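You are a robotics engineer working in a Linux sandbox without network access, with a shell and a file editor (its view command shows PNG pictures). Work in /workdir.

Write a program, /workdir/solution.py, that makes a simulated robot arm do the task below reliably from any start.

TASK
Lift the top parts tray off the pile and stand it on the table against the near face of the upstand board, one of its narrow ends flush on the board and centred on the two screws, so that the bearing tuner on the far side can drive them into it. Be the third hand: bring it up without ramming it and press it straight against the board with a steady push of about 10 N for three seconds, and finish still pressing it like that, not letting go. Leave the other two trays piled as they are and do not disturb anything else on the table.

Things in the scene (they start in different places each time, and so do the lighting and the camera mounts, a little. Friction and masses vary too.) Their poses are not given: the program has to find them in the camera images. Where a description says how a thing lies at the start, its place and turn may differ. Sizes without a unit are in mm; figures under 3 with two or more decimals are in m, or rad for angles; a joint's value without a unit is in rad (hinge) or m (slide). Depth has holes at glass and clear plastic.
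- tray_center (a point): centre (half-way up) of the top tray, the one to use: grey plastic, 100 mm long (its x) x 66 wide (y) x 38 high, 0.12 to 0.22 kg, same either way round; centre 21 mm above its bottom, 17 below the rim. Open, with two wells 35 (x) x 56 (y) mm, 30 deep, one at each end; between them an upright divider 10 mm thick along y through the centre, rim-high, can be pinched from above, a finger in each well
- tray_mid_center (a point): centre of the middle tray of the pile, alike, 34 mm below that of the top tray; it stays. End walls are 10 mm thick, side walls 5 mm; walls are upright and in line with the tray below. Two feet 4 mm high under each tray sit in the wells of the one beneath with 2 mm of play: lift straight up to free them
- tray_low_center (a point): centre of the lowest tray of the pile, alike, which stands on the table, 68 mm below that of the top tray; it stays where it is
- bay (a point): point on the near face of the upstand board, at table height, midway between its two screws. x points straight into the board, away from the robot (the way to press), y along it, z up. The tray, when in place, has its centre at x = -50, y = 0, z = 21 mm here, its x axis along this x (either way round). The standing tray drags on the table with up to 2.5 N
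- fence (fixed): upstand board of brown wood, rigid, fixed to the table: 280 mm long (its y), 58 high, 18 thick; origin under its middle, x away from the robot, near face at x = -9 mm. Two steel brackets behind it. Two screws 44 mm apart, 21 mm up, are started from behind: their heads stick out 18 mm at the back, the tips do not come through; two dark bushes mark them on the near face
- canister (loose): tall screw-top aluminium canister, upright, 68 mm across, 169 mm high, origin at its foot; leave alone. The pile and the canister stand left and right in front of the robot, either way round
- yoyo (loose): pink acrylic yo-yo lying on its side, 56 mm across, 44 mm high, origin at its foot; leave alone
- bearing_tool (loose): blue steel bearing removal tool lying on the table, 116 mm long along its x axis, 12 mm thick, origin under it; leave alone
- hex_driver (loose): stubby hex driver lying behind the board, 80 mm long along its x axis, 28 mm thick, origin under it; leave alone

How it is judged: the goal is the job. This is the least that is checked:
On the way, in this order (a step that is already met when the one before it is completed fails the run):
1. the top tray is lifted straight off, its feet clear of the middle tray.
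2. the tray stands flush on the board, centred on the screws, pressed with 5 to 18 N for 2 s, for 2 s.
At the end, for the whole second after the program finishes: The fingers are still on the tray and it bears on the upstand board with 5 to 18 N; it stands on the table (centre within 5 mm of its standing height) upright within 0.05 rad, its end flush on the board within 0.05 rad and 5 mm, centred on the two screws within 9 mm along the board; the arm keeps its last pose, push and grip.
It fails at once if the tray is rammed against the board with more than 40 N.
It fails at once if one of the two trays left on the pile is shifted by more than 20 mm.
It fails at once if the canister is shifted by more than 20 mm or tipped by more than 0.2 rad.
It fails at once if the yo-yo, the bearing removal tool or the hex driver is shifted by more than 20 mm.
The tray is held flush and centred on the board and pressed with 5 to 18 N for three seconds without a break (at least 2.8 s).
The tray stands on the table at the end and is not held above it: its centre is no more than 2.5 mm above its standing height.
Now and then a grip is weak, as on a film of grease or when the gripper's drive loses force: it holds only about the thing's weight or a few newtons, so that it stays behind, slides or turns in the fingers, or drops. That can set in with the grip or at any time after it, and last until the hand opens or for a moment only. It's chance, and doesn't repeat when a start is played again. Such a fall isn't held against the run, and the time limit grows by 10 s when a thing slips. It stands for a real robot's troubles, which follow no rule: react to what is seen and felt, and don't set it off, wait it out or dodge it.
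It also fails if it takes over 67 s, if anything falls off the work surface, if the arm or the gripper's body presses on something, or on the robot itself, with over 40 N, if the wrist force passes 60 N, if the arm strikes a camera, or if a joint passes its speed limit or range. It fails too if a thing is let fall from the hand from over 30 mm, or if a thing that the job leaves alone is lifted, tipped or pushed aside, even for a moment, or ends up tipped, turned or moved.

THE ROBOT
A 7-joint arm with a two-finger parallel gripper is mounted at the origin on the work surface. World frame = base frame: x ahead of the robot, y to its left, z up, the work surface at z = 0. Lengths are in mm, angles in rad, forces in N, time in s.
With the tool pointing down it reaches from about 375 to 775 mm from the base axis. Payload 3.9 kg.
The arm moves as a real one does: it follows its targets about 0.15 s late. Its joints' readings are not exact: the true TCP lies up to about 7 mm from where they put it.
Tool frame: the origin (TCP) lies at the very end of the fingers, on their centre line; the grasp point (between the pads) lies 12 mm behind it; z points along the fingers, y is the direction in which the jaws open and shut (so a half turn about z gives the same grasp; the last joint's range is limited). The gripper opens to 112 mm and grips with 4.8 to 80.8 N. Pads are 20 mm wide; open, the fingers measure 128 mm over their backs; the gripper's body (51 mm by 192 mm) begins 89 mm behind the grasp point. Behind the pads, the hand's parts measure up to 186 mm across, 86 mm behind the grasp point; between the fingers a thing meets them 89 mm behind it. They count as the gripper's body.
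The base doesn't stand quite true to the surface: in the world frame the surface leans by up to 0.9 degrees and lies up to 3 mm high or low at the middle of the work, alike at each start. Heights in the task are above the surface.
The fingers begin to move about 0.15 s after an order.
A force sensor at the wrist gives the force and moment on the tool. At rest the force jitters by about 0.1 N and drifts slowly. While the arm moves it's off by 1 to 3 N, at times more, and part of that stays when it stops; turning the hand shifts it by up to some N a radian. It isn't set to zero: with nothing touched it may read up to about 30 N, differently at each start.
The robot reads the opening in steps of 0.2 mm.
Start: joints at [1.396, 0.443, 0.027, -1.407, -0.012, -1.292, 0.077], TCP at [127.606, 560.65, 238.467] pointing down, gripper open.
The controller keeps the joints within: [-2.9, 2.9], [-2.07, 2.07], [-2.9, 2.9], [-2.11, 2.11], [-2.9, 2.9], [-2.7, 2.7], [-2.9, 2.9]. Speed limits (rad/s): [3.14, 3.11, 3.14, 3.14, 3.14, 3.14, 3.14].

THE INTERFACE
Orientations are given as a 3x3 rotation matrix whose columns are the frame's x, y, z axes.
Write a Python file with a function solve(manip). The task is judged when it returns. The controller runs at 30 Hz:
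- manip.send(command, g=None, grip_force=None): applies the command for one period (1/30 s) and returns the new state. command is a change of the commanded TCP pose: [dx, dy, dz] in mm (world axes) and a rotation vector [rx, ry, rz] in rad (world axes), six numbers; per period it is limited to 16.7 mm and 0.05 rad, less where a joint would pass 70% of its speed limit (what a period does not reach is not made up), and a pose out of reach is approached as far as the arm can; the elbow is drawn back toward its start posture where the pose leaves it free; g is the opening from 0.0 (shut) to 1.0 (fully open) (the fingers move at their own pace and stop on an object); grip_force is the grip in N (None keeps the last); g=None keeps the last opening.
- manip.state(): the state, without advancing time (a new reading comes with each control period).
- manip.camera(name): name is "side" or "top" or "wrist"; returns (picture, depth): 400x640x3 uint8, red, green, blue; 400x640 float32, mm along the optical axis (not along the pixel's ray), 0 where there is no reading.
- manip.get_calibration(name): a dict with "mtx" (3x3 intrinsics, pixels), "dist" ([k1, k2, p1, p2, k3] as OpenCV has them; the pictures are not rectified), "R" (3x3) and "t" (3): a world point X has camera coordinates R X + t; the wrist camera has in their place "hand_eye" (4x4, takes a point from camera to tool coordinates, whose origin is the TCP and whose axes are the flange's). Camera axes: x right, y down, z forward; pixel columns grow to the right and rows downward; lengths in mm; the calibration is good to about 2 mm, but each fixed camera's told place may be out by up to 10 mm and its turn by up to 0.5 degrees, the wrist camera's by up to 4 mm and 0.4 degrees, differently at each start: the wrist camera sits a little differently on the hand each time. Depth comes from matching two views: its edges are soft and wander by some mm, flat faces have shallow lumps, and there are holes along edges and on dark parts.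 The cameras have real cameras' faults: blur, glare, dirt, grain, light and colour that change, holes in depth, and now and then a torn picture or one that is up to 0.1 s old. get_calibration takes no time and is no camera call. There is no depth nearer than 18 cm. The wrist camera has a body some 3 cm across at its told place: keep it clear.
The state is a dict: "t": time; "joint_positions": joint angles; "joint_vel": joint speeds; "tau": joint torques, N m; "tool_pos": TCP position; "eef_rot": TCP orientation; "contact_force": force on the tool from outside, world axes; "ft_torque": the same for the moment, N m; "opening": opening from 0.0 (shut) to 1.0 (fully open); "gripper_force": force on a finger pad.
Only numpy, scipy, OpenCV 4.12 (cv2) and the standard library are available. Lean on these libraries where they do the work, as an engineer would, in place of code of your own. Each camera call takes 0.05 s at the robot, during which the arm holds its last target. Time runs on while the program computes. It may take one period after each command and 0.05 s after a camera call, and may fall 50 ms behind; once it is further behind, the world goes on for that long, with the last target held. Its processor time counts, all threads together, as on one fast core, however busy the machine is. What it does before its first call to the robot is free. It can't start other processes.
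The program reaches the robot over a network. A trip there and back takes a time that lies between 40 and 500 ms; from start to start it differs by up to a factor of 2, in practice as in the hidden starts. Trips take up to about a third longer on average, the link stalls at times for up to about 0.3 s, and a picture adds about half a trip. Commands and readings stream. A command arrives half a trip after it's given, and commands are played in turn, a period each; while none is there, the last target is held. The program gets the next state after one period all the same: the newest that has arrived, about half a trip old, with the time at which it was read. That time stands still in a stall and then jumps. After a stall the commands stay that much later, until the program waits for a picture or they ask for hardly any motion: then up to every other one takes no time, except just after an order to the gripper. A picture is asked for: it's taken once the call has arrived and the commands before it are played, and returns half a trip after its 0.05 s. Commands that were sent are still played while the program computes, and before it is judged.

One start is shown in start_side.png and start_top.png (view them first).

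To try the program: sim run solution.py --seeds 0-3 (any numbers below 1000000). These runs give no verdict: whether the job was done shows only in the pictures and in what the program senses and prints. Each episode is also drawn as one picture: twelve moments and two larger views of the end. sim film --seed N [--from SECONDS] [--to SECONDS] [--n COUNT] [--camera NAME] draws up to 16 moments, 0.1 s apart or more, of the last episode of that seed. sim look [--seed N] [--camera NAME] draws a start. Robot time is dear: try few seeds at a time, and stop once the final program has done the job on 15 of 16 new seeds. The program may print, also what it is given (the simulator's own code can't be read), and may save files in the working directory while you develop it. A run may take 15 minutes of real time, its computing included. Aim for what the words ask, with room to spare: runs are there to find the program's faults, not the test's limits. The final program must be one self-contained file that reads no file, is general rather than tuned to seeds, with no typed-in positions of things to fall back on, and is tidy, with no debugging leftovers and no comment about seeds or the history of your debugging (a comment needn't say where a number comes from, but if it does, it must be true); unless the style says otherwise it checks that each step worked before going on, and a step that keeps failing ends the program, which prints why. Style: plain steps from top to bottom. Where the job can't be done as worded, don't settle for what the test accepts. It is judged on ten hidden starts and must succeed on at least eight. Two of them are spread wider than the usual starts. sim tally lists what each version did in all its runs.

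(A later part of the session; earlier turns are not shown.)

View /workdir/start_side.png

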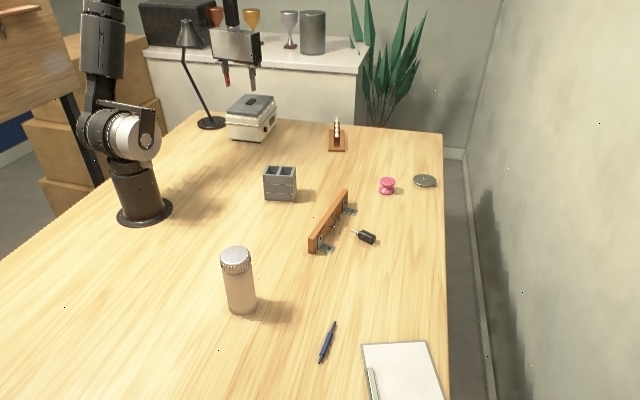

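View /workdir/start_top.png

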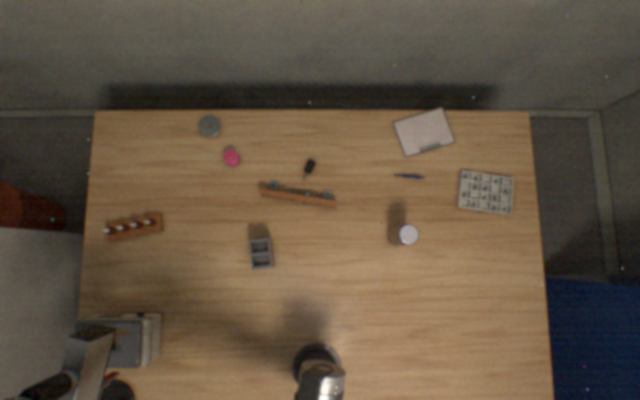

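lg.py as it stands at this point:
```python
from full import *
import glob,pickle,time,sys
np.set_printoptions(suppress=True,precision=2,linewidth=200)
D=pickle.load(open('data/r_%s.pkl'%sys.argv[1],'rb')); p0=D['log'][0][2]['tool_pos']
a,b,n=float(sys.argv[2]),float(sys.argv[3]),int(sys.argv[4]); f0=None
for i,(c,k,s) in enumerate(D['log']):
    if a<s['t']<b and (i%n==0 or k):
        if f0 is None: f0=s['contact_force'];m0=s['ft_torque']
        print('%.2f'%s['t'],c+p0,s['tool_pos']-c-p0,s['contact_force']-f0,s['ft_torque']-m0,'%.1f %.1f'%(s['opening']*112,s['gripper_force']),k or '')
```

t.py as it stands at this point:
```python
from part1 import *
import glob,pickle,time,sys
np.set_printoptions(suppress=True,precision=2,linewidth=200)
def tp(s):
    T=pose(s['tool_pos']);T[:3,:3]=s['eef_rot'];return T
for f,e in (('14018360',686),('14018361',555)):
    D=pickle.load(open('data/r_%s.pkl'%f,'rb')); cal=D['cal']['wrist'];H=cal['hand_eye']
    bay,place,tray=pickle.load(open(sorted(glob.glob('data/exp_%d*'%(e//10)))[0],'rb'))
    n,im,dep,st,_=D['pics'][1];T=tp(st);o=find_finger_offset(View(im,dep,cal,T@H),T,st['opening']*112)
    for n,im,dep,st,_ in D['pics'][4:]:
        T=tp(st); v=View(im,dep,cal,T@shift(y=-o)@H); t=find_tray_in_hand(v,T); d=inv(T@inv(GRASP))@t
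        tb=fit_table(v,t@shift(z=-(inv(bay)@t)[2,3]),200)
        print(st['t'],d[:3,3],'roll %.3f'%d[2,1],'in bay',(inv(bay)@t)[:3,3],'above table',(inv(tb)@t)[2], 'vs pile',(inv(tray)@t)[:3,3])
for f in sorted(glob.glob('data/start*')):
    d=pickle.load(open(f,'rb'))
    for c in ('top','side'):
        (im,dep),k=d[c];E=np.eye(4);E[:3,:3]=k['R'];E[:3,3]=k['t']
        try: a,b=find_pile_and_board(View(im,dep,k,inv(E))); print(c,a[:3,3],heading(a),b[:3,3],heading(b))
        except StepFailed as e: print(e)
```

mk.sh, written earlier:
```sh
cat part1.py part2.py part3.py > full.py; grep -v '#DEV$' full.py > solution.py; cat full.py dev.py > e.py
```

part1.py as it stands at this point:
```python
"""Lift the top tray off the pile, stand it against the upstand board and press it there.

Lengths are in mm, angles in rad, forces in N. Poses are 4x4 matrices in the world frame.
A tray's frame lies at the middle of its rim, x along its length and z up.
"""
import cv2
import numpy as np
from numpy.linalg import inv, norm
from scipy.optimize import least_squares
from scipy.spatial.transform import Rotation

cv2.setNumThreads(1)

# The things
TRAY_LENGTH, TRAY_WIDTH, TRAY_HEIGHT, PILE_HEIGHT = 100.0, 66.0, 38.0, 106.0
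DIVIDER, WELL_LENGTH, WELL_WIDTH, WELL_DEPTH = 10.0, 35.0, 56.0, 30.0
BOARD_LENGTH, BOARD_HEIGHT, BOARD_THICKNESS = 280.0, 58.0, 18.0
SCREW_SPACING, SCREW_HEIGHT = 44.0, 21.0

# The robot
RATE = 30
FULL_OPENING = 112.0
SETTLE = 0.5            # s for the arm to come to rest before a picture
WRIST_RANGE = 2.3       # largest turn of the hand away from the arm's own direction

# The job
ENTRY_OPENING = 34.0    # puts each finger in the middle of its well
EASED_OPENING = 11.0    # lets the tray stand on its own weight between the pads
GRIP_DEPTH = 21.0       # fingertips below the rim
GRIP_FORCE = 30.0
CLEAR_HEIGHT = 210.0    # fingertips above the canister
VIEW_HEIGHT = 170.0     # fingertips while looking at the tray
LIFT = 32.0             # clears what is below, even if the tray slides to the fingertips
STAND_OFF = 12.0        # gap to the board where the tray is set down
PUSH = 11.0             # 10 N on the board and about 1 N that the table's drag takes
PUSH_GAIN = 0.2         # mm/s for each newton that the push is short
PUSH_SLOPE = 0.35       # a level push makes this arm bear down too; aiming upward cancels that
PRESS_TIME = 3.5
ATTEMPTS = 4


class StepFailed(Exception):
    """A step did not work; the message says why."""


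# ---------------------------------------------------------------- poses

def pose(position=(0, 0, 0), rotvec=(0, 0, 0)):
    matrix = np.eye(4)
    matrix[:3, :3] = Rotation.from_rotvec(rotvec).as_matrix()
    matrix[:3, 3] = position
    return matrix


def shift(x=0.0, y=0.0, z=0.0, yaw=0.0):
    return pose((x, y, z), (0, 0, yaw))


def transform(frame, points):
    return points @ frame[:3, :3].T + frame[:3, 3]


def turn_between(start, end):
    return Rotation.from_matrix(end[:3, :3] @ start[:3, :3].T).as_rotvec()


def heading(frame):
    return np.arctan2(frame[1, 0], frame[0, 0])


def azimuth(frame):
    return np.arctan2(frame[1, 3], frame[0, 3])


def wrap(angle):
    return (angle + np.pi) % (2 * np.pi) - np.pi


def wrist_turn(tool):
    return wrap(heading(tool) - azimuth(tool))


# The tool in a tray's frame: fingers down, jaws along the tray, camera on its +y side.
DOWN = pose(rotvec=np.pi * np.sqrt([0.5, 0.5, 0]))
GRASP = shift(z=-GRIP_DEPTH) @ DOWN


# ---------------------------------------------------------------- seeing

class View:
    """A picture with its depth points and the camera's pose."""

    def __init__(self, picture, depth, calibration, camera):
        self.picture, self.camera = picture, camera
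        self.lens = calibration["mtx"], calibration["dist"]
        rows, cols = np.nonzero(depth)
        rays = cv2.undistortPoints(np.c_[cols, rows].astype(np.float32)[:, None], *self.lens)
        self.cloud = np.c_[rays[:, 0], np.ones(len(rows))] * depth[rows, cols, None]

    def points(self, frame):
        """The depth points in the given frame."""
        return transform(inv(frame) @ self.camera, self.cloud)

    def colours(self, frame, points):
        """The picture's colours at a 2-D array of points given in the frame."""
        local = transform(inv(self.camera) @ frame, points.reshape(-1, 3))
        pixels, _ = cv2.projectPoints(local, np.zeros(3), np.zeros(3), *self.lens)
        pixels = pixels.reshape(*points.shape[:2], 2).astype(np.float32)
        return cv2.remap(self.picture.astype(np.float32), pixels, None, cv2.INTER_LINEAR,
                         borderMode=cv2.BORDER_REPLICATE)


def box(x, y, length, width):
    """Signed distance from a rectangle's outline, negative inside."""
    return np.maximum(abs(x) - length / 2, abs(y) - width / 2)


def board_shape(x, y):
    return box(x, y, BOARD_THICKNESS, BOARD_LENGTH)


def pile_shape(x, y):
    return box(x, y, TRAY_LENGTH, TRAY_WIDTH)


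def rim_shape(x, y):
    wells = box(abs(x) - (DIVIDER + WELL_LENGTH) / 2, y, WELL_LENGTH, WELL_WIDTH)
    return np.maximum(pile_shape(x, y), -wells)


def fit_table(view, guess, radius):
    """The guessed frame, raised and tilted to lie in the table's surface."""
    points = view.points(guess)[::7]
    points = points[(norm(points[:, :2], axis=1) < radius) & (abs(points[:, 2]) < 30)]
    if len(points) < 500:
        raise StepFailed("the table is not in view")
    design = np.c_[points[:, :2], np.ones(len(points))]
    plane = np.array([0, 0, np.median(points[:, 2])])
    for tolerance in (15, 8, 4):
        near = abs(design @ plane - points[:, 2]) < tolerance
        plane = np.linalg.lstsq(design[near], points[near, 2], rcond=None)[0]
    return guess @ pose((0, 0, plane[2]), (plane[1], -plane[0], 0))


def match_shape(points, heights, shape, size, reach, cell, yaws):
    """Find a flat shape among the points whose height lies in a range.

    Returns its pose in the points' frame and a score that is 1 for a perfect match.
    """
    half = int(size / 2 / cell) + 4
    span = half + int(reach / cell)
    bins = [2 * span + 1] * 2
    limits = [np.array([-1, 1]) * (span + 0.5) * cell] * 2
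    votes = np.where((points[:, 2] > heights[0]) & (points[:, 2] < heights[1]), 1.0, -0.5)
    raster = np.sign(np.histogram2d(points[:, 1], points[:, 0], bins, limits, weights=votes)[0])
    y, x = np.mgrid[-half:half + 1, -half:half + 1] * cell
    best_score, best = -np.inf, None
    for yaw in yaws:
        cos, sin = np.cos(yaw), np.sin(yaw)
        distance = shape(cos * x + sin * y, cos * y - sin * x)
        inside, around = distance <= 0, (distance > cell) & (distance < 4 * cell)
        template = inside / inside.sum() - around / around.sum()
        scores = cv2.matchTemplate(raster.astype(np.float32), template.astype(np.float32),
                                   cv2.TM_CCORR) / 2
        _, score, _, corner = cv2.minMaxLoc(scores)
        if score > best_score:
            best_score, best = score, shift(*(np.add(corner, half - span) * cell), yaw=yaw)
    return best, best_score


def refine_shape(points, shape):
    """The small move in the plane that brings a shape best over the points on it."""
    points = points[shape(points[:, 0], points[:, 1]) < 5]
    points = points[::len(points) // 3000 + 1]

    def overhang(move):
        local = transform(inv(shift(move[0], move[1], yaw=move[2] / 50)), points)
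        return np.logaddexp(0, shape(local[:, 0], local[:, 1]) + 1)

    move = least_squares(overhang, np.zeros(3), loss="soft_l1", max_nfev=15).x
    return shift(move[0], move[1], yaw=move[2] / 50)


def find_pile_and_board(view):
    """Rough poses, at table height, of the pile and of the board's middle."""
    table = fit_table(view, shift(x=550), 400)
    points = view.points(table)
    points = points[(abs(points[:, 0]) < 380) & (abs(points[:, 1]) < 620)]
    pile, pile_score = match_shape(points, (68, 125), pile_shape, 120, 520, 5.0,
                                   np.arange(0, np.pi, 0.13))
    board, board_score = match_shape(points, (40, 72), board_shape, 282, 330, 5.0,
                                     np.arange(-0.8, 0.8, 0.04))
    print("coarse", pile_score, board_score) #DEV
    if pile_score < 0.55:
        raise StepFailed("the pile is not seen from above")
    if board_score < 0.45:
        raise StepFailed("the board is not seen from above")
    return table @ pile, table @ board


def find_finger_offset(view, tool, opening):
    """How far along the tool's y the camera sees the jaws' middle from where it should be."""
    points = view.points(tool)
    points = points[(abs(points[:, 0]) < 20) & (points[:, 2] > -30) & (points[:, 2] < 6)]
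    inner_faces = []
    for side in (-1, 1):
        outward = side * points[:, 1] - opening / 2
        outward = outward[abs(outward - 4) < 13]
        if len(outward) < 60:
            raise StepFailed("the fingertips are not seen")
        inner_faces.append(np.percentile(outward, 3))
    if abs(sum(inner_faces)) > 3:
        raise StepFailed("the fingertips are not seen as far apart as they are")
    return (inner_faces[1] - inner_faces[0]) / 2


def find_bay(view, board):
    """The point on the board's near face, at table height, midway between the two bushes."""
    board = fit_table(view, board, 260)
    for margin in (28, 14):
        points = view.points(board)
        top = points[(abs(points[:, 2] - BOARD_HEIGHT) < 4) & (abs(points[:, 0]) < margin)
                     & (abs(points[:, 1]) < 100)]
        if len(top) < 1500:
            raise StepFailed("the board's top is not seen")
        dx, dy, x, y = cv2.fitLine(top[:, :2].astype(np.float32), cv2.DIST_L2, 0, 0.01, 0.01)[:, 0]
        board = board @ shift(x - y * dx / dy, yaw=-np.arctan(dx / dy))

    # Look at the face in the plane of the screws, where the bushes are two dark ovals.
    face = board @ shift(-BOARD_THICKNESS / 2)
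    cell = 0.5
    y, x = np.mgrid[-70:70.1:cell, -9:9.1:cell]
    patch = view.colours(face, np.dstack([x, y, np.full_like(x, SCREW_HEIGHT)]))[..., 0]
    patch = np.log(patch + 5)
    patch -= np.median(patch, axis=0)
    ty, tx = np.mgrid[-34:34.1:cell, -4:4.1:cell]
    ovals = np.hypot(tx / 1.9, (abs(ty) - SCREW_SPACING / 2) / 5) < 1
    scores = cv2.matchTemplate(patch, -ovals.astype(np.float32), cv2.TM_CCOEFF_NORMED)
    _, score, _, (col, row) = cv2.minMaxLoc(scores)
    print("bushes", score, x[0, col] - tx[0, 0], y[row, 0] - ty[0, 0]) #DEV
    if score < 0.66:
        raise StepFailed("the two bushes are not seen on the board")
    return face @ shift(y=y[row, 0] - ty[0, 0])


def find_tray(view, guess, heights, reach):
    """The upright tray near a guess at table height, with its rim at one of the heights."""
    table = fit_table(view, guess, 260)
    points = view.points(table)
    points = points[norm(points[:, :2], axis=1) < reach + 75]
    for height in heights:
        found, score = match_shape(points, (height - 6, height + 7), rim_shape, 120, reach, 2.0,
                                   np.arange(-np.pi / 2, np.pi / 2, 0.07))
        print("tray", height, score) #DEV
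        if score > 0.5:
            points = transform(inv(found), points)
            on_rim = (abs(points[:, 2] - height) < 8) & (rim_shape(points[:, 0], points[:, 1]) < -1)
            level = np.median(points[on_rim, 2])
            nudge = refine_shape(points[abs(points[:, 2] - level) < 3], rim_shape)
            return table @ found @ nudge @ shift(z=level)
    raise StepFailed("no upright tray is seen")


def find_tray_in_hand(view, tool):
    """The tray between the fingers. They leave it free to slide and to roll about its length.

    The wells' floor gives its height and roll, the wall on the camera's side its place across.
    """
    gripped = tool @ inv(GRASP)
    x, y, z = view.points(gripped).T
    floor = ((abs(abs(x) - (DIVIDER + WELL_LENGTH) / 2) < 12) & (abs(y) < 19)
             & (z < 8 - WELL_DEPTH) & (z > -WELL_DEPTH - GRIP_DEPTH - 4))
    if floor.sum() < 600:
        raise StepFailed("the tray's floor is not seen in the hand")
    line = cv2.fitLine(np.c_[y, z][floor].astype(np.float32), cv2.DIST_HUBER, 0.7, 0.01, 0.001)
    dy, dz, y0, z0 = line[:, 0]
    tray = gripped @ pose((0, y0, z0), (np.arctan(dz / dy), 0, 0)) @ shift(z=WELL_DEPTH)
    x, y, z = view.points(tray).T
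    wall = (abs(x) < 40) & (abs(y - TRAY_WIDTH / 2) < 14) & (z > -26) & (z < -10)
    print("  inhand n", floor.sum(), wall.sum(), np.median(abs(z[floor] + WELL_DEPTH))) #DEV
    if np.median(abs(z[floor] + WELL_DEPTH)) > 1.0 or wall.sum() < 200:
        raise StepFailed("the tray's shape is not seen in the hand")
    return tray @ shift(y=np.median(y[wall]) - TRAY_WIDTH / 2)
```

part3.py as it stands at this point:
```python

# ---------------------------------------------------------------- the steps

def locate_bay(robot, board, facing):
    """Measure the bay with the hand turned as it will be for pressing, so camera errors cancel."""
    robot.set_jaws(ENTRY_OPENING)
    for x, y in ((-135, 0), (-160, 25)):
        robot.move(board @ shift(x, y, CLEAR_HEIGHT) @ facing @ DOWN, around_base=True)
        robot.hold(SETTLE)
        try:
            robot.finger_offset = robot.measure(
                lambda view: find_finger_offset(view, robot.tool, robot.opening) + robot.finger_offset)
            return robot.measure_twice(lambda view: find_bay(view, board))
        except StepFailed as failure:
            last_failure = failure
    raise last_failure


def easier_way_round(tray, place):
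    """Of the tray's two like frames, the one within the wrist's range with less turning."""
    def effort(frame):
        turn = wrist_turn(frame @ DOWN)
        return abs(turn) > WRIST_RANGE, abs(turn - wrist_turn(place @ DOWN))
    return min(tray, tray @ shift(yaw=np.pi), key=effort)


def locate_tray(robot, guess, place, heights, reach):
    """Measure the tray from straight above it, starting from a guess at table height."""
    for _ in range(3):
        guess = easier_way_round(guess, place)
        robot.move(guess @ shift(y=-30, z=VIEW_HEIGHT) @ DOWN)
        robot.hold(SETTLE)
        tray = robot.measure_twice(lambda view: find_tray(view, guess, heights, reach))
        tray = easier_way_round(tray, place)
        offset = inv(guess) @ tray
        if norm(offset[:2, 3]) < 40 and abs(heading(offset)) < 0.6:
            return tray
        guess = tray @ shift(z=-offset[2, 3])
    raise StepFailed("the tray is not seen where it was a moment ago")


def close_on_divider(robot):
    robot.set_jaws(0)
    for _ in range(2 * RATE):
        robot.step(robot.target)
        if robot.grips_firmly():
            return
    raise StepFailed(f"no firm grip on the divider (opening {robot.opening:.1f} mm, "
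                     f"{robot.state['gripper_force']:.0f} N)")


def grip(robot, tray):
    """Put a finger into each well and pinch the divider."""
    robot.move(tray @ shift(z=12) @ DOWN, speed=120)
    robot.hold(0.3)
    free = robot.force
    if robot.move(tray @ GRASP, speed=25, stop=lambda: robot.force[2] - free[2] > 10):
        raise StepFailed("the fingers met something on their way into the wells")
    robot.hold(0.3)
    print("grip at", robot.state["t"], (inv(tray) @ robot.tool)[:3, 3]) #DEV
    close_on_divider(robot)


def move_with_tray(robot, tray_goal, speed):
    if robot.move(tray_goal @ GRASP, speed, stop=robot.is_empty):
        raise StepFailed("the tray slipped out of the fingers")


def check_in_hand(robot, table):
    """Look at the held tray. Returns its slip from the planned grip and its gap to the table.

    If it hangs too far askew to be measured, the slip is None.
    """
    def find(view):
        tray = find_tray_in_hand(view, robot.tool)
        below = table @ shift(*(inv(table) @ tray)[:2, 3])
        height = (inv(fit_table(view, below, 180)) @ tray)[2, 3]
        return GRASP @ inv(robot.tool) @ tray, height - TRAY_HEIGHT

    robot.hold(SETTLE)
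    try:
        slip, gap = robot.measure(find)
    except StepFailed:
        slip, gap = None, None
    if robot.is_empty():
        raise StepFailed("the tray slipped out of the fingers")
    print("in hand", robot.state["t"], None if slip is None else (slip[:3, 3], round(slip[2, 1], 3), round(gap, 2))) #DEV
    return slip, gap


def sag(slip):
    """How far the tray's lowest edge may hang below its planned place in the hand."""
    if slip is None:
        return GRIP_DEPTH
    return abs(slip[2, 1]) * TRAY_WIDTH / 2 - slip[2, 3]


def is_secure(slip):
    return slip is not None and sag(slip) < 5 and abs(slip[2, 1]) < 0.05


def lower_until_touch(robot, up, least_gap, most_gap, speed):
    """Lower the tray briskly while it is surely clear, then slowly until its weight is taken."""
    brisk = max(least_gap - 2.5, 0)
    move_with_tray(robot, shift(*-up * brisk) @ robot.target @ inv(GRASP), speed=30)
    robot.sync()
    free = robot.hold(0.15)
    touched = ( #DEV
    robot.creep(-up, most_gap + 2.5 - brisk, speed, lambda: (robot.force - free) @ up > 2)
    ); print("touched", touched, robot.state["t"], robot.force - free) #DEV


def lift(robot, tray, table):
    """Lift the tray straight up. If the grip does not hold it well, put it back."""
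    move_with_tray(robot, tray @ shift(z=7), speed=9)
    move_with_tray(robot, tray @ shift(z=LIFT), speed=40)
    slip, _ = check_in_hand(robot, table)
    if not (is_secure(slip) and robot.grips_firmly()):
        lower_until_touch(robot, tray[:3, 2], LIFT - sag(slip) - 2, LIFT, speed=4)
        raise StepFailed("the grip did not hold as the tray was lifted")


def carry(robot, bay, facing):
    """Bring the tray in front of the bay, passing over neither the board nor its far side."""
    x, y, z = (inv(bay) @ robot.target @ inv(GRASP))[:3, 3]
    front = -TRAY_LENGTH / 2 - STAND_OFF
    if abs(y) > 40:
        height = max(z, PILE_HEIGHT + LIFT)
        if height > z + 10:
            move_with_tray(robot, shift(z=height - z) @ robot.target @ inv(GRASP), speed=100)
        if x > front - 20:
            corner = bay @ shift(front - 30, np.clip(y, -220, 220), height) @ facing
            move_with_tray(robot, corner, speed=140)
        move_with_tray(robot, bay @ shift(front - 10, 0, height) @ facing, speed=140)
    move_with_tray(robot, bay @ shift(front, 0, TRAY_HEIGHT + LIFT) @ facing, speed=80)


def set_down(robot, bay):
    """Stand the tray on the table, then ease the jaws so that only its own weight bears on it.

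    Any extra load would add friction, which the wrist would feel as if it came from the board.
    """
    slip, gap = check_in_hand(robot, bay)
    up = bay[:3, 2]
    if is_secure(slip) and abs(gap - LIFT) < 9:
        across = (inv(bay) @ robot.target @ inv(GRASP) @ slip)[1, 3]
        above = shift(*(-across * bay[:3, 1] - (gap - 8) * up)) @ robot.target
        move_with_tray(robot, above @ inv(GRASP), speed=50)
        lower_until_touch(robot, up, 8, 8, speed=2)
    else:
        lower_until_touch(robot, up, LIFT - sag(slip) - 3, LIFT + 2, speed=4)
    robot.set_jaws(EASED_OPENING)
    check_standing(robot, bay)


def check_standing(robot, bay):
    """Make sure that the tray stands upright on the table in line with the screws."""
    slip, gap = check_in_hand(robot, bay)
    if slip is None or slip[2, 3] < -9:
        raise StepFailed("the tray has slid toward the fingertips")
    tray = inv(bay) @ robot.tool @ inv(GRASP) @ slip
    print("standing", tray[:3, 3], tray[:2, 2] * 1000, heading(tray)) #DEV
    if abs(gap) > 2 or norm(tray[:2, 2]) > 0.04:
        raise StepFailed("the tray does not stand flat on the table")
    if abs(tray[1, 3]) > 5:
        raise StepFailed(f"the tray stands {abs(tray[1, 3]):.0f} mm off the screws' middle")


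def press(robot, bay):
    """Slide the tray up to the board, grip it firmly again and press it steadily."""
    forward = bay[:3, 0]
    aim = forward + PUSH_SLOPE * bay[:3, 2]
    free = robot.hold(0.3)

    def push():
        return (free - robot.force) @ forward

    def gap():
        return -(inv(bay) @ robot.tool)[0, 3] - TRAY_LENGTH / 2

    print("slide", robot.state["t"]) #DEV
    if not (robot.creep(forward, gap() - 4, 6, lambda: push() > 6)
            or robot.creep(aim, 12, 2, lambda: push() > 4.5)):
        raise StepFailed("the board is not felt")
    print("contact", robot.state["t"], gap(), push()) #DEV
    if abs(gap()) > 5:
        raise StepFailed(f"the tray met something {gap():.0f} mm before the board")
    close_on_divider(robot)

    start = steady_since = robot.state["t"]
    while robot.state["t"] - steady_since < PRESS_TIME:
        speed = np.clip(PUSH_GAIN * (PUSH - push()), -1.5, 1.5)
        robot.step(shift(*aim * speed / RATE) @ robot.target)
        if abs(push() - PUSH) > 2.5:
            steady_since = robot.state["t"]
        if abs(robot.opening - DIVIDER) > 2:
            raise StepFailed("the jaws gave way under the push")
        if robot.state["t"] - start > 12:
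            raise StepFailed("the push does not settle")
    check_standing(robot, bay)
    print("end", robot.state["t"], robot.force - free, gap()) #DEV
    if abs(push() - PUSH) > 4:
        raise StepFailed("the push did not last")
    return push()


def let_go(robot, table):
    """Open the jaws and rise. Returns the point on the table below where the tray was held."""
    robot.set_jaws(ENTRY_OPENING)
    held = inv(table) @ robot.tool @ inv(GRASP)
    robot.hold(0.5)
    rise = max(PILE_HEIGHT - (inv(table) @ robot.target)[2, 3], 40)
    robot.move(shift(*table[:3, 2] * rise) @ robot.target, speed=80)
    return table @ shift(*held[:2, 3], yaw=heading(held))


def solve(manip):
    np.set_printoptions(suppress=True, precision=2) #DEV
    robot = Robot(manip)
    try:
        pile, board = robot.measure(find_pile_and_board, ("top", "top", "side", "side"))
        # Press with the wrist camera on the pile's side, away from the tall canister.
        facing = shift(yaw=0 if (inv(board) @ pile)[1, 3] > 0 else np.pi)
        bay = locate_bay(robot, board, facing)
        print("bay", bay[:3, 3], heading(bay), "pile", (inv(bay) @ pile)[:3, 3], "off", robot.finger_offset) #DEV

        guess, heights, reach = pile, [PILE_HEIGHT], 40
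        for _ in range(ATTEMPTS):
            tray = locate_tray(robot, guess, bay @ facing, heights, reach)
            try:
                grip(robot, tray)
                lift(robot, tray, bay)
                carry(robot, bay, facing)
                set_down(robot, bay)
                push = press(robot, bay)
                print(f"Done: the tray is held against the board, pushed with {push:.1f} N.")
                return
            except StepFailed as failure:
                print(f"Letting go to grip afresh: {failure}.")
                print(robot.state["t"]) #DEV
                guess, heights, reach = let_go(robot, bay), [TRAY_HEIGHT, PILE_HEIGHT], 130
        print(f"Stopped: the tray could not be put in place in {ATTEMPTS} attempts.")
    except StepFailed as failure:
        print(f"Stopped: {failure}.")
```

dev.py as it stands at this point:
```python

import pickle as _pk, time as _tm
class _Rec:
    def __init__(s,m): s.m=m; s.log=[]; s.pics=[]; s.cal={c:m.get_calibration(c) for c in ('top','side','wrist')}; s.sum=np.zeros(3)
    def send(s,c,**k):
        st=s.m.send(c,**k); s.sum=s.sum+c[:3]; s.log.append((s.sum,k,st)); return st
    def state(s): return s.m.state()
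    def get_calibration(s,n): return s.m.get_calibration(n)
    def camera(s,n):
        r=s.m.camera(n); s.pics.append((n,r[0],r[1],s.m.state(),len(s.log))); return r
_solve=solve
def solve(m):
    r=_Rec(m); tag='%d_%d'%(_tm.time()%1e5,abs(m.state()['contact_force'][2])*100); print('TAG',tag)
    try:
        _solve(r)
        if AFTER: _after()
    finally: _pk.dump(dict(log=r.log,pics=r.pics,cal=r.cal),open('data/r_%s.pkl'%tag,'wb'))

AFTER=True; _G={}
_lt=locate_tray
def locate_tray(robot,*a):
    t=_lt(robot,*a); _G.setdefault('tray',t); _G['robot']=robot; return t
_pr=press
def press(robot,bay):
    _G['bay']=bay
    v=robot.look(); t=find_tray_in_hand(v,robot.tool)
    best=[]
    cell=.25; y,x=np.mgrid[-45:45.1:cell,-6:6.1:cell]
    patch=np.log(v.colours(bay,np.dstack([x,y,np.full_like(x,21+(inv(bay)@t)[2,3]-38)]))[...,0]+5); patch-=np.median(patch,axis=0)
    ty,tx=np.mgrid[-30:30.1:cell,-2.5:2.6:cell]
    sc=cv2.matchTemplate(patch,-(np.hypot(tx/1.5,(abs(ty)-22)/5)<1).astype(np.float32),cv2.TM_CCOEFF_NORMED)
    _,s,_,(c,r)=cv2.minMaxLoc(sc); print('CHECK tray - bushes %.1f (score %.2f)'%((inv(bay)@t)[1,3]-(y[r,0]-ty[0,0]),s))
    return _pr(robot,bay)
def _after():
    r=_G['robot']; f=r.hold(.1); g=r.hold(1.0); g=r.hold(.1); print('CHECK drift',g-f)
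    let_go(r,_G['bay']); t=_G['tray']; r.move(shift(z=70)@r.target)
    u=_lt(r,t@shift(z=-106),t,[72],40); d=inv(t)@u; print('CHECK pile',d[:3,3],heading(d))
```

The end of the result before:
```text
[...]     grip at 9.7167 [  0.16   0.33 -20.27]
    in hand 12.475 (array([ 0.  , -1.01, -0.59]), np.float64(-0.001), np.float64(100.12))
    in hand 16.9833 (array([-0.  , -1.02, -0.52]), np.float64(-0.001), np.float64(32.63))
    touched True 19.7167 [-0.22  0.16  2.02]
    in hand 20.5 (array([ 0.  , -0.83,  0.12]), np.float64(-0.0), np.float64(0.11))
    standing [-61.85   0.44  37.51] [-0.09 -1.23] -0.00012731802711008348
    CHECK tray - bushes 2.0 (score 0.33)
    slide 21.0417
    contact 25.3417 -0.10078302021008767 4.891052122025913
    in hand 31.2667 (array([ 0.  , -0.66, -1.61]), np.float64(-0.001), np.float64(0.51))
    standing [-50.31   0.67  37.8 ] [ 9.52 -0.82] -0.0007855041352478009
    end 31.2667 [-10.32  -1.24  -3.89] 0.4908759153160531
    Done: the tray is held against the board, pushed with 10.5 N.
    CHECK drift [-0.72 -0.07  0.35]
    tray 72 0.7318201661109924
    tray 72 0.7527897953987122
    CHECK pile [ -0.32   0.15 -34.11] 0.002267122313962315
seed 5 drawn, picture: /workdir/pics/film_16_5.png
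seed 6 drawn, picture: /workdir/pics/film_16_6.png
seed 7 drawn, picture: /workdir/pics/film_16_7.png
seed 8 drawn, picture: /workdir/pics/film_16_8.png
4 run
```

```bash
cd /workdir; python3 lg.py 14507_125 20.7 32 10; cat > t.py <<'E'
from full import *
import pickle
np.set_printoptions(suppress=True,precision=2,linewidth=200)
D=pickle.load(open('data/r_14507_125.pkl','rb')); P=D['pics']; print([(p[0],p[3]['t']) for p in P])
I=[P[i][1][...,::-1] for i in (4,5,6,8,9,11)]
cv2.imwrite('v.png',np.vstack([np.hstack(I[:3]),np.hstack(I[3:])]))
cal=D['cal']['wrist']
for i in (4,5,6):
    n,im,dep,st,_=P[i]; T=pose(st['tool_pos']);T[:3,:3]=st['eef_rot']
    t=find_tray(View(im,dep,cal,T@cal['hand_eye']),shift(430,405),[106],60); print(t[:3,3],heading(t),T[:3,3],st['joint_vel'])
E
python3 t.py
```

View /workdir/v.png

```text
21.02 [550.73  80.51  17.04] [-0.76  0.43  0.82] [0. 0. 0.] [0. 0. 0.] 11.0 0.2 
21.35 [552.72  80.4   17.07] [-1.2   0.79  0.53] [-0.51  0.06  0.88] [-0.02  0.1  -0.02] 11.0 0.4 
21.68 [554.72  80.28  17.1 ] [-1.45  1.21  0.53] [ 0.12  0.1  -0.13] [ 0.01  0.01 -0.01] 11.0 0.2 
22.02 [556.58  80.17  17.15] [-1.4   1.68  0.58] [-0.07  0.25 -0.26] [0.01 0.03 0.01] 11.0 0.3 
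22.36 [557.24  80.13  17.39] [-0.43  1.43  0.47] [-0.5   0.57  0.12] [0.09 0.02 0.  ] 11.0 0.2 
22.69 [557.91  80.09  17.64] [-0.34  0.36  0.48] [-0.11  1.04 -0.46] [ 0.12  0.04 -0.01] 11.0 0.2 
23.02 [558.57  80.05  17.88] [-0.38  0.16  0.45] [-0.44  0.19 -0.38] [ 0.01  0.05 -0.  ] 11.0 0.3 
23.36 [559.23  80.01  18.12] [-0.38  0.47  0.46] [-0.34 -0.19 -0.1 ] [ 0.02  0.04 -0.03] 11.0 0.2 
23.69 [559.89  79.97  18.37] [-0.39  0.58  0.43] [-0.43 -0.16 -0.24] [ 0.01  0.04 -0.03] 11.0 0.3 
24.02 [560.55  79.93  18.61] [-0.41  0.21  0.48] [ 0.08  0.09 -0.6 ] [ 0.01  0.03 -0.03] 11.0 0.3 
24.35 [561.22  79.89  18.85] [-0.35  0.23  0.49] [ 0.22  0.29 -0.27] [ 0.08  0.04 -0.01] 11.0 0.2 
24.69 [561.88  79.85  19.1 ] [-0.37 -0.04  0.47] [-0.26 -0.23 -0.31] [ 0.03  0.04 -0.01] 11.0 0.3 
25.02 [562.54  79.81  19.34] [-0.37  0.08  0.48] [-0.24  0.03  0.02] [ 0.02  0.04 -0.02] 11.0 0.3 
25.35 [563.2   79.77  19.58] [-0.37  0.05  0.49] [-0.13  0.28  0.02] [ 0.05  0.02 -0.  ] 11.0 0.3 
25.68 [563.86  79.73  19.83] [-0.38 -0.02  0.5 ] [-0.05  0.35 -0.18] [ 0.05  0.04 -0.01] 11.0 0.3 
26.01 [564.53  79.69  20.07] [-0.98 -0.09  0.27] [-1.75  1.28 -1.34] [ 0.24  0.4  -0.02] 11.0 1.1 
26.35 [565.12  79.66  20.29] [-1.55 -0.2   0.13] [-4.69  1.73 -1.79] [ 0.38  1.04 -0.01] 11.0 2.6 {'g': 0.0, 'grip_force': 30.0}
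26.68 [565.12  79.66  20.29] [-2.09 -0.29  0.09] [-9.27  1.98 -0.6 ] [ 0.27  1.37 -0.05] 9.8 25.3 
27.02 [565.44  79.64  20.4 ] [-2.42 -0.24  0.01] [-5.77  0.26 -0.84] [ 0.05  1.26 -0.06] 9.8 30.0 
27.36 [565.75  79.62  20.52] [-2.74 -0.22  0.04] [-6.84  0.12 -2.12] [-0.03  1.56 -0.06] 9.8 30.0 
27.68 [565.98  79.61  20.6 ] [-2.99 -0.23  0.06] [-7.53  1.4  -3.11] [ 0.33  1.74 -0.02] 9.8 30.0 
28.02 [566.14  79.6   20.66] [-3.13 -0.22 -0.21] [-8.61  1.82 -0.61] [ 0.36  1.84 -0.03] 9.8 30.0 
28.35 [566.27  79.59  20.71] [-3.26 -0.21 -0.24] [-9.03  1.93 -0.63] [ 0.37  1.89 -0.04] 9.8 30.0 
28.68 [566.38  79.58  20.75] [-3.37 -0.21 -0.27] [-9.22  1.73 -0.68] [ 0.38  1.94 -0.04] 9.8 30.0 
29.02 [566.48  79.58  20.78] [-3.47 -0.2  -0.3 ] [-9.52  1.97 -0.67] [ 0.37  1.99 -0.05] 9.8 30.0 
29.35 [566.56  79.57  20.82] [-3.56 -0.2  -0.32] [-9.68  1.83 -0.92] [ 0.36  2.03 -0.04] 9.8 30.0 
29.69 [566.63  79.57  20.84] [-3.63 -0.19 -0.34] [-9.88  1.56 -0.82] [ 0.38  2.05 -0.04] 9.8 30.0 
30.02 [566.7   79.56  20.87] [-3.7  -0.19 -0.36] [-9.83  1.69 -0.69] [ 0.4   2.09 -0.05] 9.8 30.0 
30.35 [566.76  79.56  20.89] [-3.77 -0.18 -0.38] [-10.     1.64  -0.71] [ 0.4   2.09 -0.06] 9.8 30.0 
30.68 [566.81  79.56  20.91] [-3.81 -0.18 -0.39] [-10.29   1.83  -0.5 ] [ 0.38  2.14 -0.04] 9.8 30.0 
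31.02 [566.86  79.55  20.92] [-3.86 -0.18 -0.4 ] [-10.27   1.85  -0.58] [ 0.36  2.15 -0.04] 9.8 30.0 
31.35 [566.88  79.55  20.93] [-3.89 -0.18 -0.41] [-10.29   1.84  -0.63] [ 0.39  2.16 -0.05] 9.8 30.0 
31.68 [566.88  79.55  20.93] [-3.89 -0.18 -0.41] [-10.21   1.8   -0.72] [ 0.37  2.17 -0.03] 9.8 30.0 
[('top', 0.1417), ('wrist', 3.8333), ('wrist', 4.0167), ('wrist', 4.225), ('wrist', 6.3917), ('wrist', 6.6583), ('wrist', 6.9167), ('wrist', 12.2), ('wrist', 16.4), ('wrist', 20.15), ('wrist', 20.4833), ('wrist', 31.975), ('wrist', 37.8083), ('wrist', 38.0583)]
tray 106 0.7676354050636292
[431.85 412.56 106.16] -0.8801235087663852 [402.   390.67 166.21] [ 0.    0.    0.02  0.   -0.03 -0.    0.01]
tray 106 0.7819175720214844
[433.56 410.5  106.39] -0.8803384682155994 [403.15 389.59 166.24] [-0.01 -0.   -0.   -0.   -0.   -0.   -0.  ]
tray 106 0.7586520910263062
[432.99 411.08 106.36] -0.8834658162726625 [404.06 388.62 166.27] [-0.  0. -0. -0. -0. -0. -0.]
```

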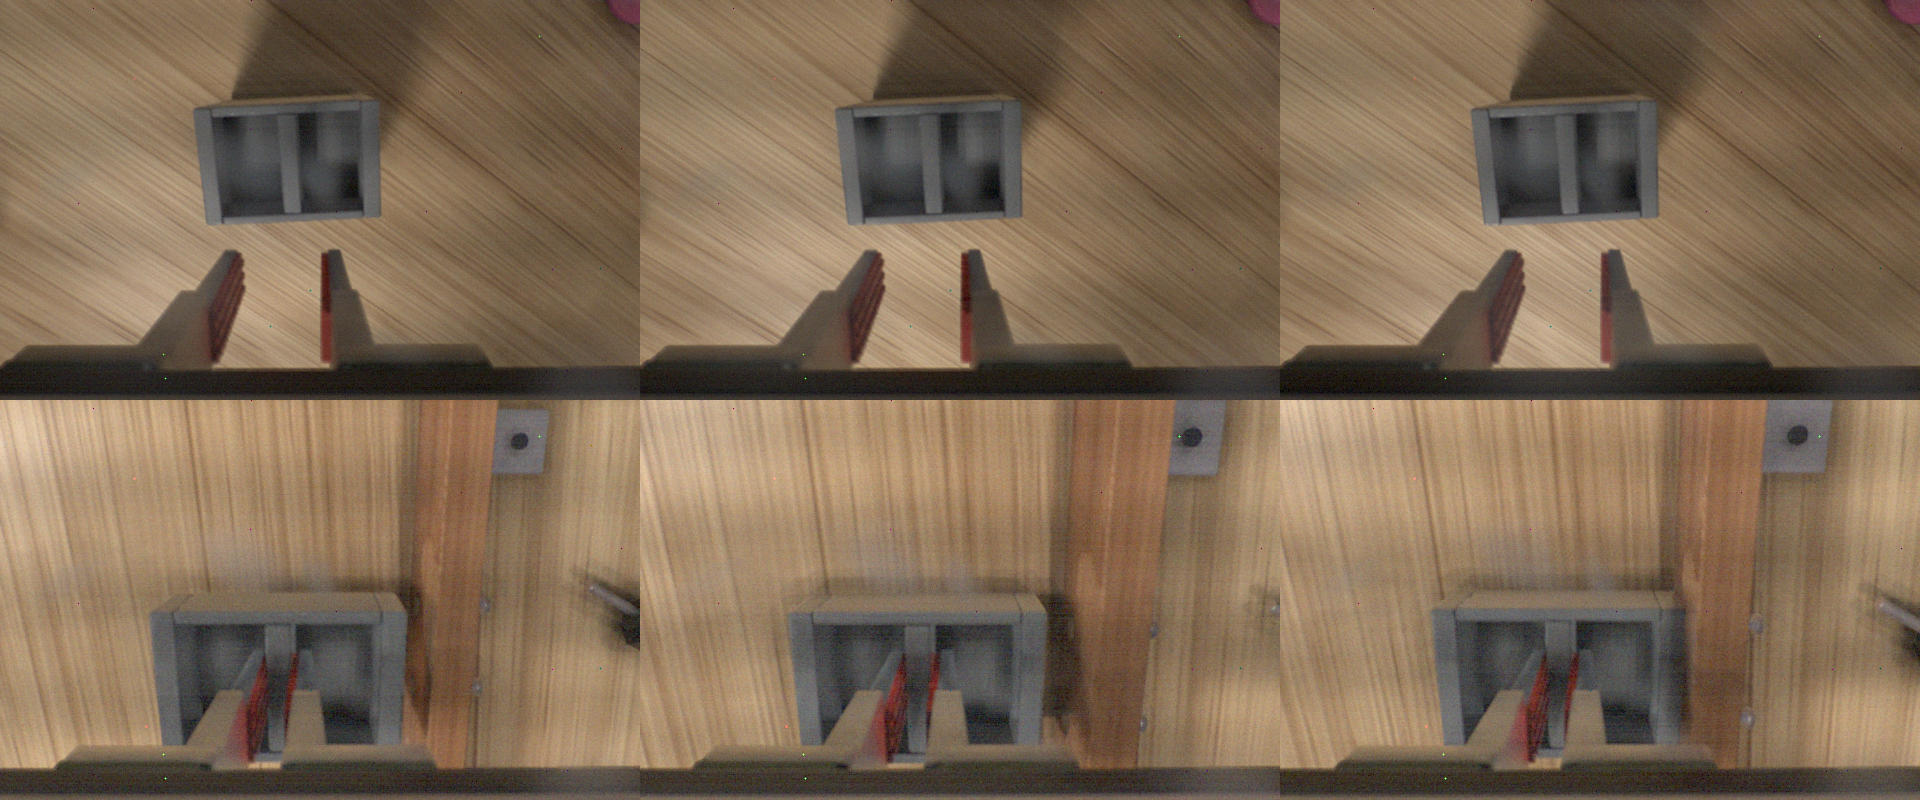

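```bash
cd /workdir; python3 - <<'E'
def sub(s,a,b):
    assert s.count(a)==1,(a,s.count(a)); return s.replace(a,b)
s=open('part1.py').read()
s=sub(s,"PUSH_SLOPE = 0.35 ","PUSH_SLOPE = 0.22 ")
s=sub(s,"PRESS_TIME =","SEATING = 2.0           # light downward load that keeps the tray on the table\nPRESS_TIME =")
open('part1.py','w').write(s)
s=open('part3.py').read()
s=sub(s,'''    forward = bay[:3, 0]
    aim = forward + PUSH_SLOPE * bay[:3, 2]
''','''    forward, up = bay[:3, 0], bay[:3, 2]
    aim = forward + PUSH_SLOPE * up
''')
s=sub(s,'''        robot.step(shift(*aim * speed / RATE) @ robot.target)
''','''        rise = np.clip(PUSH_GAIN / 3 * ((robot.force - free) @ up - SEATING), -0.2, 0.2)
        robot.step(shift(*(aim * speed + up * rise) / RATE) @ robot.target)
''')
open('part3.py','w').write(s)
s=open('dev.py').read()
i=s.index("    v=robot.look(); t=find_tray_in_hand"); j=s.index("    return _pr(")
s=s[:i]+s[j:]
s=sub(s,"AFTER=True","AFTER=False")
open('dev.py','w').write(s)
E
cat > drop.py <<'E'

_ca=carry
def carry(robot,bay,facing):
    if 'dropped' not in _G:
        _G['dropped']=1; m=robot.manip; snd=m.send; st={'n':None}; p0=robot.target[:3,3].copy()
        dist=norm((bay@shift(-62))[:2,3]-p0[:2])
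        at=[45,100,dist*.6,dist-25][int(abs(m.log[0][2]['contact_force'][0])*1000)%4]; print('DROP at',at,'of',dist)
        def send(c,**k):
            if st['n'] is None and norm(robot.tool[:2,3]-p0[:2])>at-25: st['n']=0; k=dict(g=10.6/112)
            elif st['n'] is not None:
                st['n']+=1
                if st['n']==12 and not k: k=dict(g=0.)
            return snd(c,**k)
        m.send=send
    return _ca(robot,bay,facing)
E
sh mk.sh; cat e.py drop.py > e2.py; sim run e2.py --seeds 9-13 | grep -v "inhand n"
```

```text
seed 9: ran (43.43 s, 0.66 s of it while the program computed)
  peaks (forces smoothed over 0.04 s; joint_speed as a share of its limit): {'wrist_N': 11.08, 'joint_speed': 0.33}
  printed:
    TAG 14575_626
    coarse 0.8617959022521973 0.8026740550994873
    bushes 0.8609799146652222 1.5 1.0
    bushes 0.8437562584877014 1.0 2.0
    bay [709.36  44.36   1.75] 0.1383999273951974 pile [-284.51  272.49   -0.4 ] off 1.6265557856396557
    tray 106.0 0.7481777667999268
    tray 106.0 0.7509535551071167
    grip at 10.075 [  0.03   0.34 -20.29]
    in hand 12.75 (array([ 0.  , -1.46, -0.71]), np.float64(-0.003), np.float64(100.09))
    DROP at 100 of 359.92474364283953
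    Letting go to grip afresh: the tray slipped out of the fingers.
    14.525
    tray 38.0 0.7533378601074219
    tray 38.0 0.7367350459098816
    tray 38.0 0.8009675741195679
    tray 38.0 0.8110564947128296
    grip at 22.0083 [ -0.64   1.31 -20.16]
    in hand 24.6583 (array([-0.  , -3.32, -1.04]), np.float64(-0.004), np.float64(32.12))
    in hand 28.4 (array([ 0.  , -3.46, -1.07]), np.float64(-0.004), np.float64(32.49))
    touched True 30.9333 [-0.23  0.33  2.7 ]
    in hand 31.6833 (array([ 0.  , -3.44, -0.39]), np.float64(-0.001), np.float64(0.02))
    standing [-61.66   0.37  37.25] [-0.51 -0.34] -0.0001705504164455282
    slide 31.9833
    contact 36.65 -0.9420195848958883 4.947272445527084
    in hand 42.0 (array([-0.  , -2.78, -1.54]), np.float64(-0.01), np.float64(0.19))
    standing [-49.45   0.9   37.31] [8.52 9.07] 2.0701919438871607e-05
    end 42.0 [-10.52  -0.14   2.08] -0.3829925711111173
    Done: the tray is held against the board, pushed with 10.4 N.
seed 10: ran (38.32 s, 0.47 s of it while the program computed)
  peaks (forces smoothed over 0.04 s; joint_speed as a share of its limit): {'wrist_N': 10.75, 'joint_speed': 0.28}
  printed:
    TAG 14575_864
    coarse 0.8969061374664307 0.8348567485809326
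    bushes 0.8747285604476929 1.0 12.0
    bushes 0.8736796975135803 1.0 12.0
    bay [ 649.94 -116.99    0.72] -0.173358925673172 pile [-155.87  -96.32   -7.66] off -2.4968308811803777
    tray 106.0 0.7273151278495789
    tray 106.0 0.7442863583564758
    grip at 9.675 [  0.3   -0.18 -20.82]
    in hand 12.3 (array([ 0.  , -0.46,  1.1 ]), np.float64(0.001), np.float64(101.4))
    DROP at 101.39063862349934 of 126.39063862349934
    Letting go to grip afresh: the tray slipped out of the fingers.
    13.9667
    tray 38.0 0.8079265356063843
    tray 38.0 0.8233827352523804
    grip at 20.0417 [  0.05  -0.38 -20.4 ]
    in hand 22.6833 (array([ 0.  , -0.86, -0.86]), np.float64(0.004), np.float64(32.47))
    in hand 23.8167 (array([ 0.  , -0.8 , -0.83]), np.float64(0.004), np.float64(34.94))
    touched True 25.9167 [-0.5   0.31  2.46]
    in hand 26.7667 (array([-0.  , -0.8 , -0.09]), np.float64(-0.001), np.float64(-0.58))
    standing [-61.99   0.36  35.9 ] [0.36 0.84] 3.1415621641316167
    slide 27.0667
    contact 31.0667 0.18286499353291674 4.883549481079311
    in hand 36.8917 (array([ 0.  , -0.89, -1.3 ]), np.float64(0.007), np.float64(-0.13))
    standing [-50.62   0.47  35.8 ] [8.37 9.18] 3.141454726004971
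    end 36.8917 [-10.17   1.51   2.31] 0.7823265870044906
    Done: the tray is held against the board, pushed with 10.2 N.
seed 11: ran (44.28 s, 0.49 s of it while the program computed)
  peaks (forces smoothed over 0.04 s; joint_speed as a share of its limit): {'wrist_N': 49.75, 'joint_speed': 0.27}
  printed:
    TAG 14574_515
    coarse 0.7223874926567078 0.8933696150779724
    bushes 0.856941819190979 1.5 7.5
    bushes 0.8697933554649353 1.5 7.5
    bay [521.05 -68.85  -2.89] -0.2309111223100362 pile [-290.28  444.22    6.09] off 1.0376908826075306
    tray 106.0 0.7843387722969055
    tray 106.0 0.7652330994606018
    grip at 10.0583 [  0.15   0.06 -20.37]
    in hand 12.7667 (array([ 0.  , -1.01,  0.29]), np.float64(-0.006), np.float64(101.42))
    DROP at 477.06687848251863 of 502.06687848251863
    Letting go to grip afresh: the tray slipped out of the fingers.
    16.8333
    tray 38.0 0.7962518930435181
    tray 38.0 0.835238516330719
    grip at 22.7583 [  0.02   0.32 -20.26]
    in hand 25.475 (array([ 0.  , -1.33, -0.42]), np.float64(-0.007), np.float64(32.05))
    in hand 26.425 (array([ 0.  , -1.4 , -0.41]), np.float64(-0.007), np.float64(33.22))
    touched True 29.075 [-0.26  0.09  2.74]
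    in hand 29.85 (array([ 0.  , -1.36,  0.14]), np.float64(-0.003), np.float64(0.14))
    standing [-62.03   0.16  36.97] [0.03 1.14] -0.0006580048810003446
    slide 30.15
    contact 34.375 -0.13149906882802043 4.627889659919452
    in hand 42.7917 (array([-0.  , -0.95, -0.69]), np.float64(-0.012), np.float64(0.19))
    standing [-50.26   0.89  37.04] [11.06 12.59] -0.00019180358927815014
    end 42.7917 [-9.66  4.4  18.09] 0.4838186285094821
    Done: the tray is held against the board, pushed with 10.0 N.
seed 12: ran (48.16 s, 0.57 s of it while the program computed)
  peaks (forces smoothed over 0.04 s; joint_speed as a share of its limit): {'wrist_N': 11.05, 'joint_speed': 0.44}
  printed:
    TAG 14575_284
    coarse 0.8391381502151489 0.8446165323257446
    bushes 0.6859732866287231 1.0 -7.5
    bushes 0.7217482924461365 1.0 -7.0
    bay [599.95 -10.44   0.47] -0.16656612523234976 pile [-163.34 -265.31   -3.09] off -0.6107968554053835
    tray 106.0 0.7948900461196899
    tray 106.0 0.778767466545105
    grip at 10.4417 [  0.25  -0.23 -20.33]
    in hand 13.2583 (array([ 0.  , -0.52,  1.64]), np.float64(0.0), np.float64(102.44))
    DROP at 45 of 283.9654547851508
    Letting go to grip afresh: the tray slipped out of the fingers.
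    14.6917
    tray 38.0 0.7651039361953735
    tray 38.0 0.7827552556991577
    tray 38.0 0.7989656925201416
    tray 38.0 0.7968297004699707
    grip at 24.325 [ -0.3    0.2  -20.25]
    in hand 27.1 (array([ 0.  , -1.04,  0.36]), np.float64(0.003), np.float64(33.24))
    in hand 33.2333 (array([-0.  , -0.86,  0.31]), np.float64(0.001), np.float64(31.08))
    touched False 36.8583 [0.16 0.04 1.25]
    in hand 37.6667 (array([ 0.  , -0.76,  1.  ]), np.float64(-0.002), np.float64(-0.05))
    standing [-61.96   0.26  37.97] [ 0.2  -1.06] 3.1415707733021283
    slide 37.9583
    contact 41.5333 1.0923775836621417 4.511054253193743
    in hand 46.7 (array([ 0.  , -1.25,  0.31]), np.float64(0.003), np.float64(-0.06))
    standing [-51.47   0.71  37.9 ] [8.39 5.82] -3.140774593212115
    end 46.7 [-9.92  1.96  0.69] 1.65095915982738
    Done: the tray is held against the board, pushed with 10.1 N.
seed 13: ran (44.39 s, 0.61 s of it while the program computed)
  peaks (forces smoothed over 0.04 s; joint_speed as a share of its limit): {'wrist_N': 10.9, 'joint_speed': 0.2}
  printed:
    TAG 14603_549
    coarse 0.8218200206756592 0.8353433609008789
    bushes 0.8596916794776917 1.0 9.0
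    bushes 0.8604254126548767 1.0 9.5
    bay [675.89 -33.73  -0.92] -0.11989733743475037 pile [-189.63 -356.5    -1.19] off 1.9238870818090121
    tray 106.0 0.7693698406219482
    tray 106.0 0.7591747641563416
    grip at 10.5417 [  0.31  -0.2  -20.56]
    in hand 13.3 (array([ 0.  , -0.56,  2.39]), np.float64(-0.004), np.float64(103.22))
    DROP at 225.606402575263 of 376.01067095877164
    Letting go to grip afresh: the tray slipped out of the fingers.
    15.775
    tray 38.0 0.8326459527015686
    tray 38.0 0.8315500617027283
    tray 38.0 0.8272787928581238
    tray 38.0 0.8241618871688843
    grip at 23.0667 [ -0.09  -0.35 -15.07]
    in hand 26.1917 (array([0.  , 0.74, 0.38]), np.float64(-0.003), np.float64(32.56))
    in hand 29.425 (array([0.  , 0.88, 0.31]), np.float64(-0.004), np.float64(32.23))
    touched True 32.0917 [-0.07  0.09  2.1 ]
    in hand 32.8917 (array([0.  , 0.93, 1.16]), np.float64(-0.005), np.float64(-0.03))
    standing [-61.67   0.36  38.78] [-0.62 -4.05] 3.1415607127222738
    slide 33.1833
    contact 37.325 0.13731822355305212 4.869639729350205
    in hand 42.9417 (array([ 0.  ,  0.6 , -0.05]), np.float64(-0.002), np.float64(0.05))
    standing [-50.55   0.59  38.71] [ 7.72 -0.35] 3.1415454395155566
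    end 42.9417 [-10.39   1.33   1.53] 0.7071815826003558
    Done: the tray is held against the board, pushed with 10.5 N.
seed 9 drawn, picture: /workdir/pics/film_21_9.png
seed 10 drawn, picture: /workdir/pics/film_21_10.png
seed 11 drawn, picture: /workdir/pics/film_21_11.png
seed 12 drawn, picture: /workdir/pics/film_21_12.png
seed 13 drawn, picture: /workdir/pics/film_21_13.png
5 run
```

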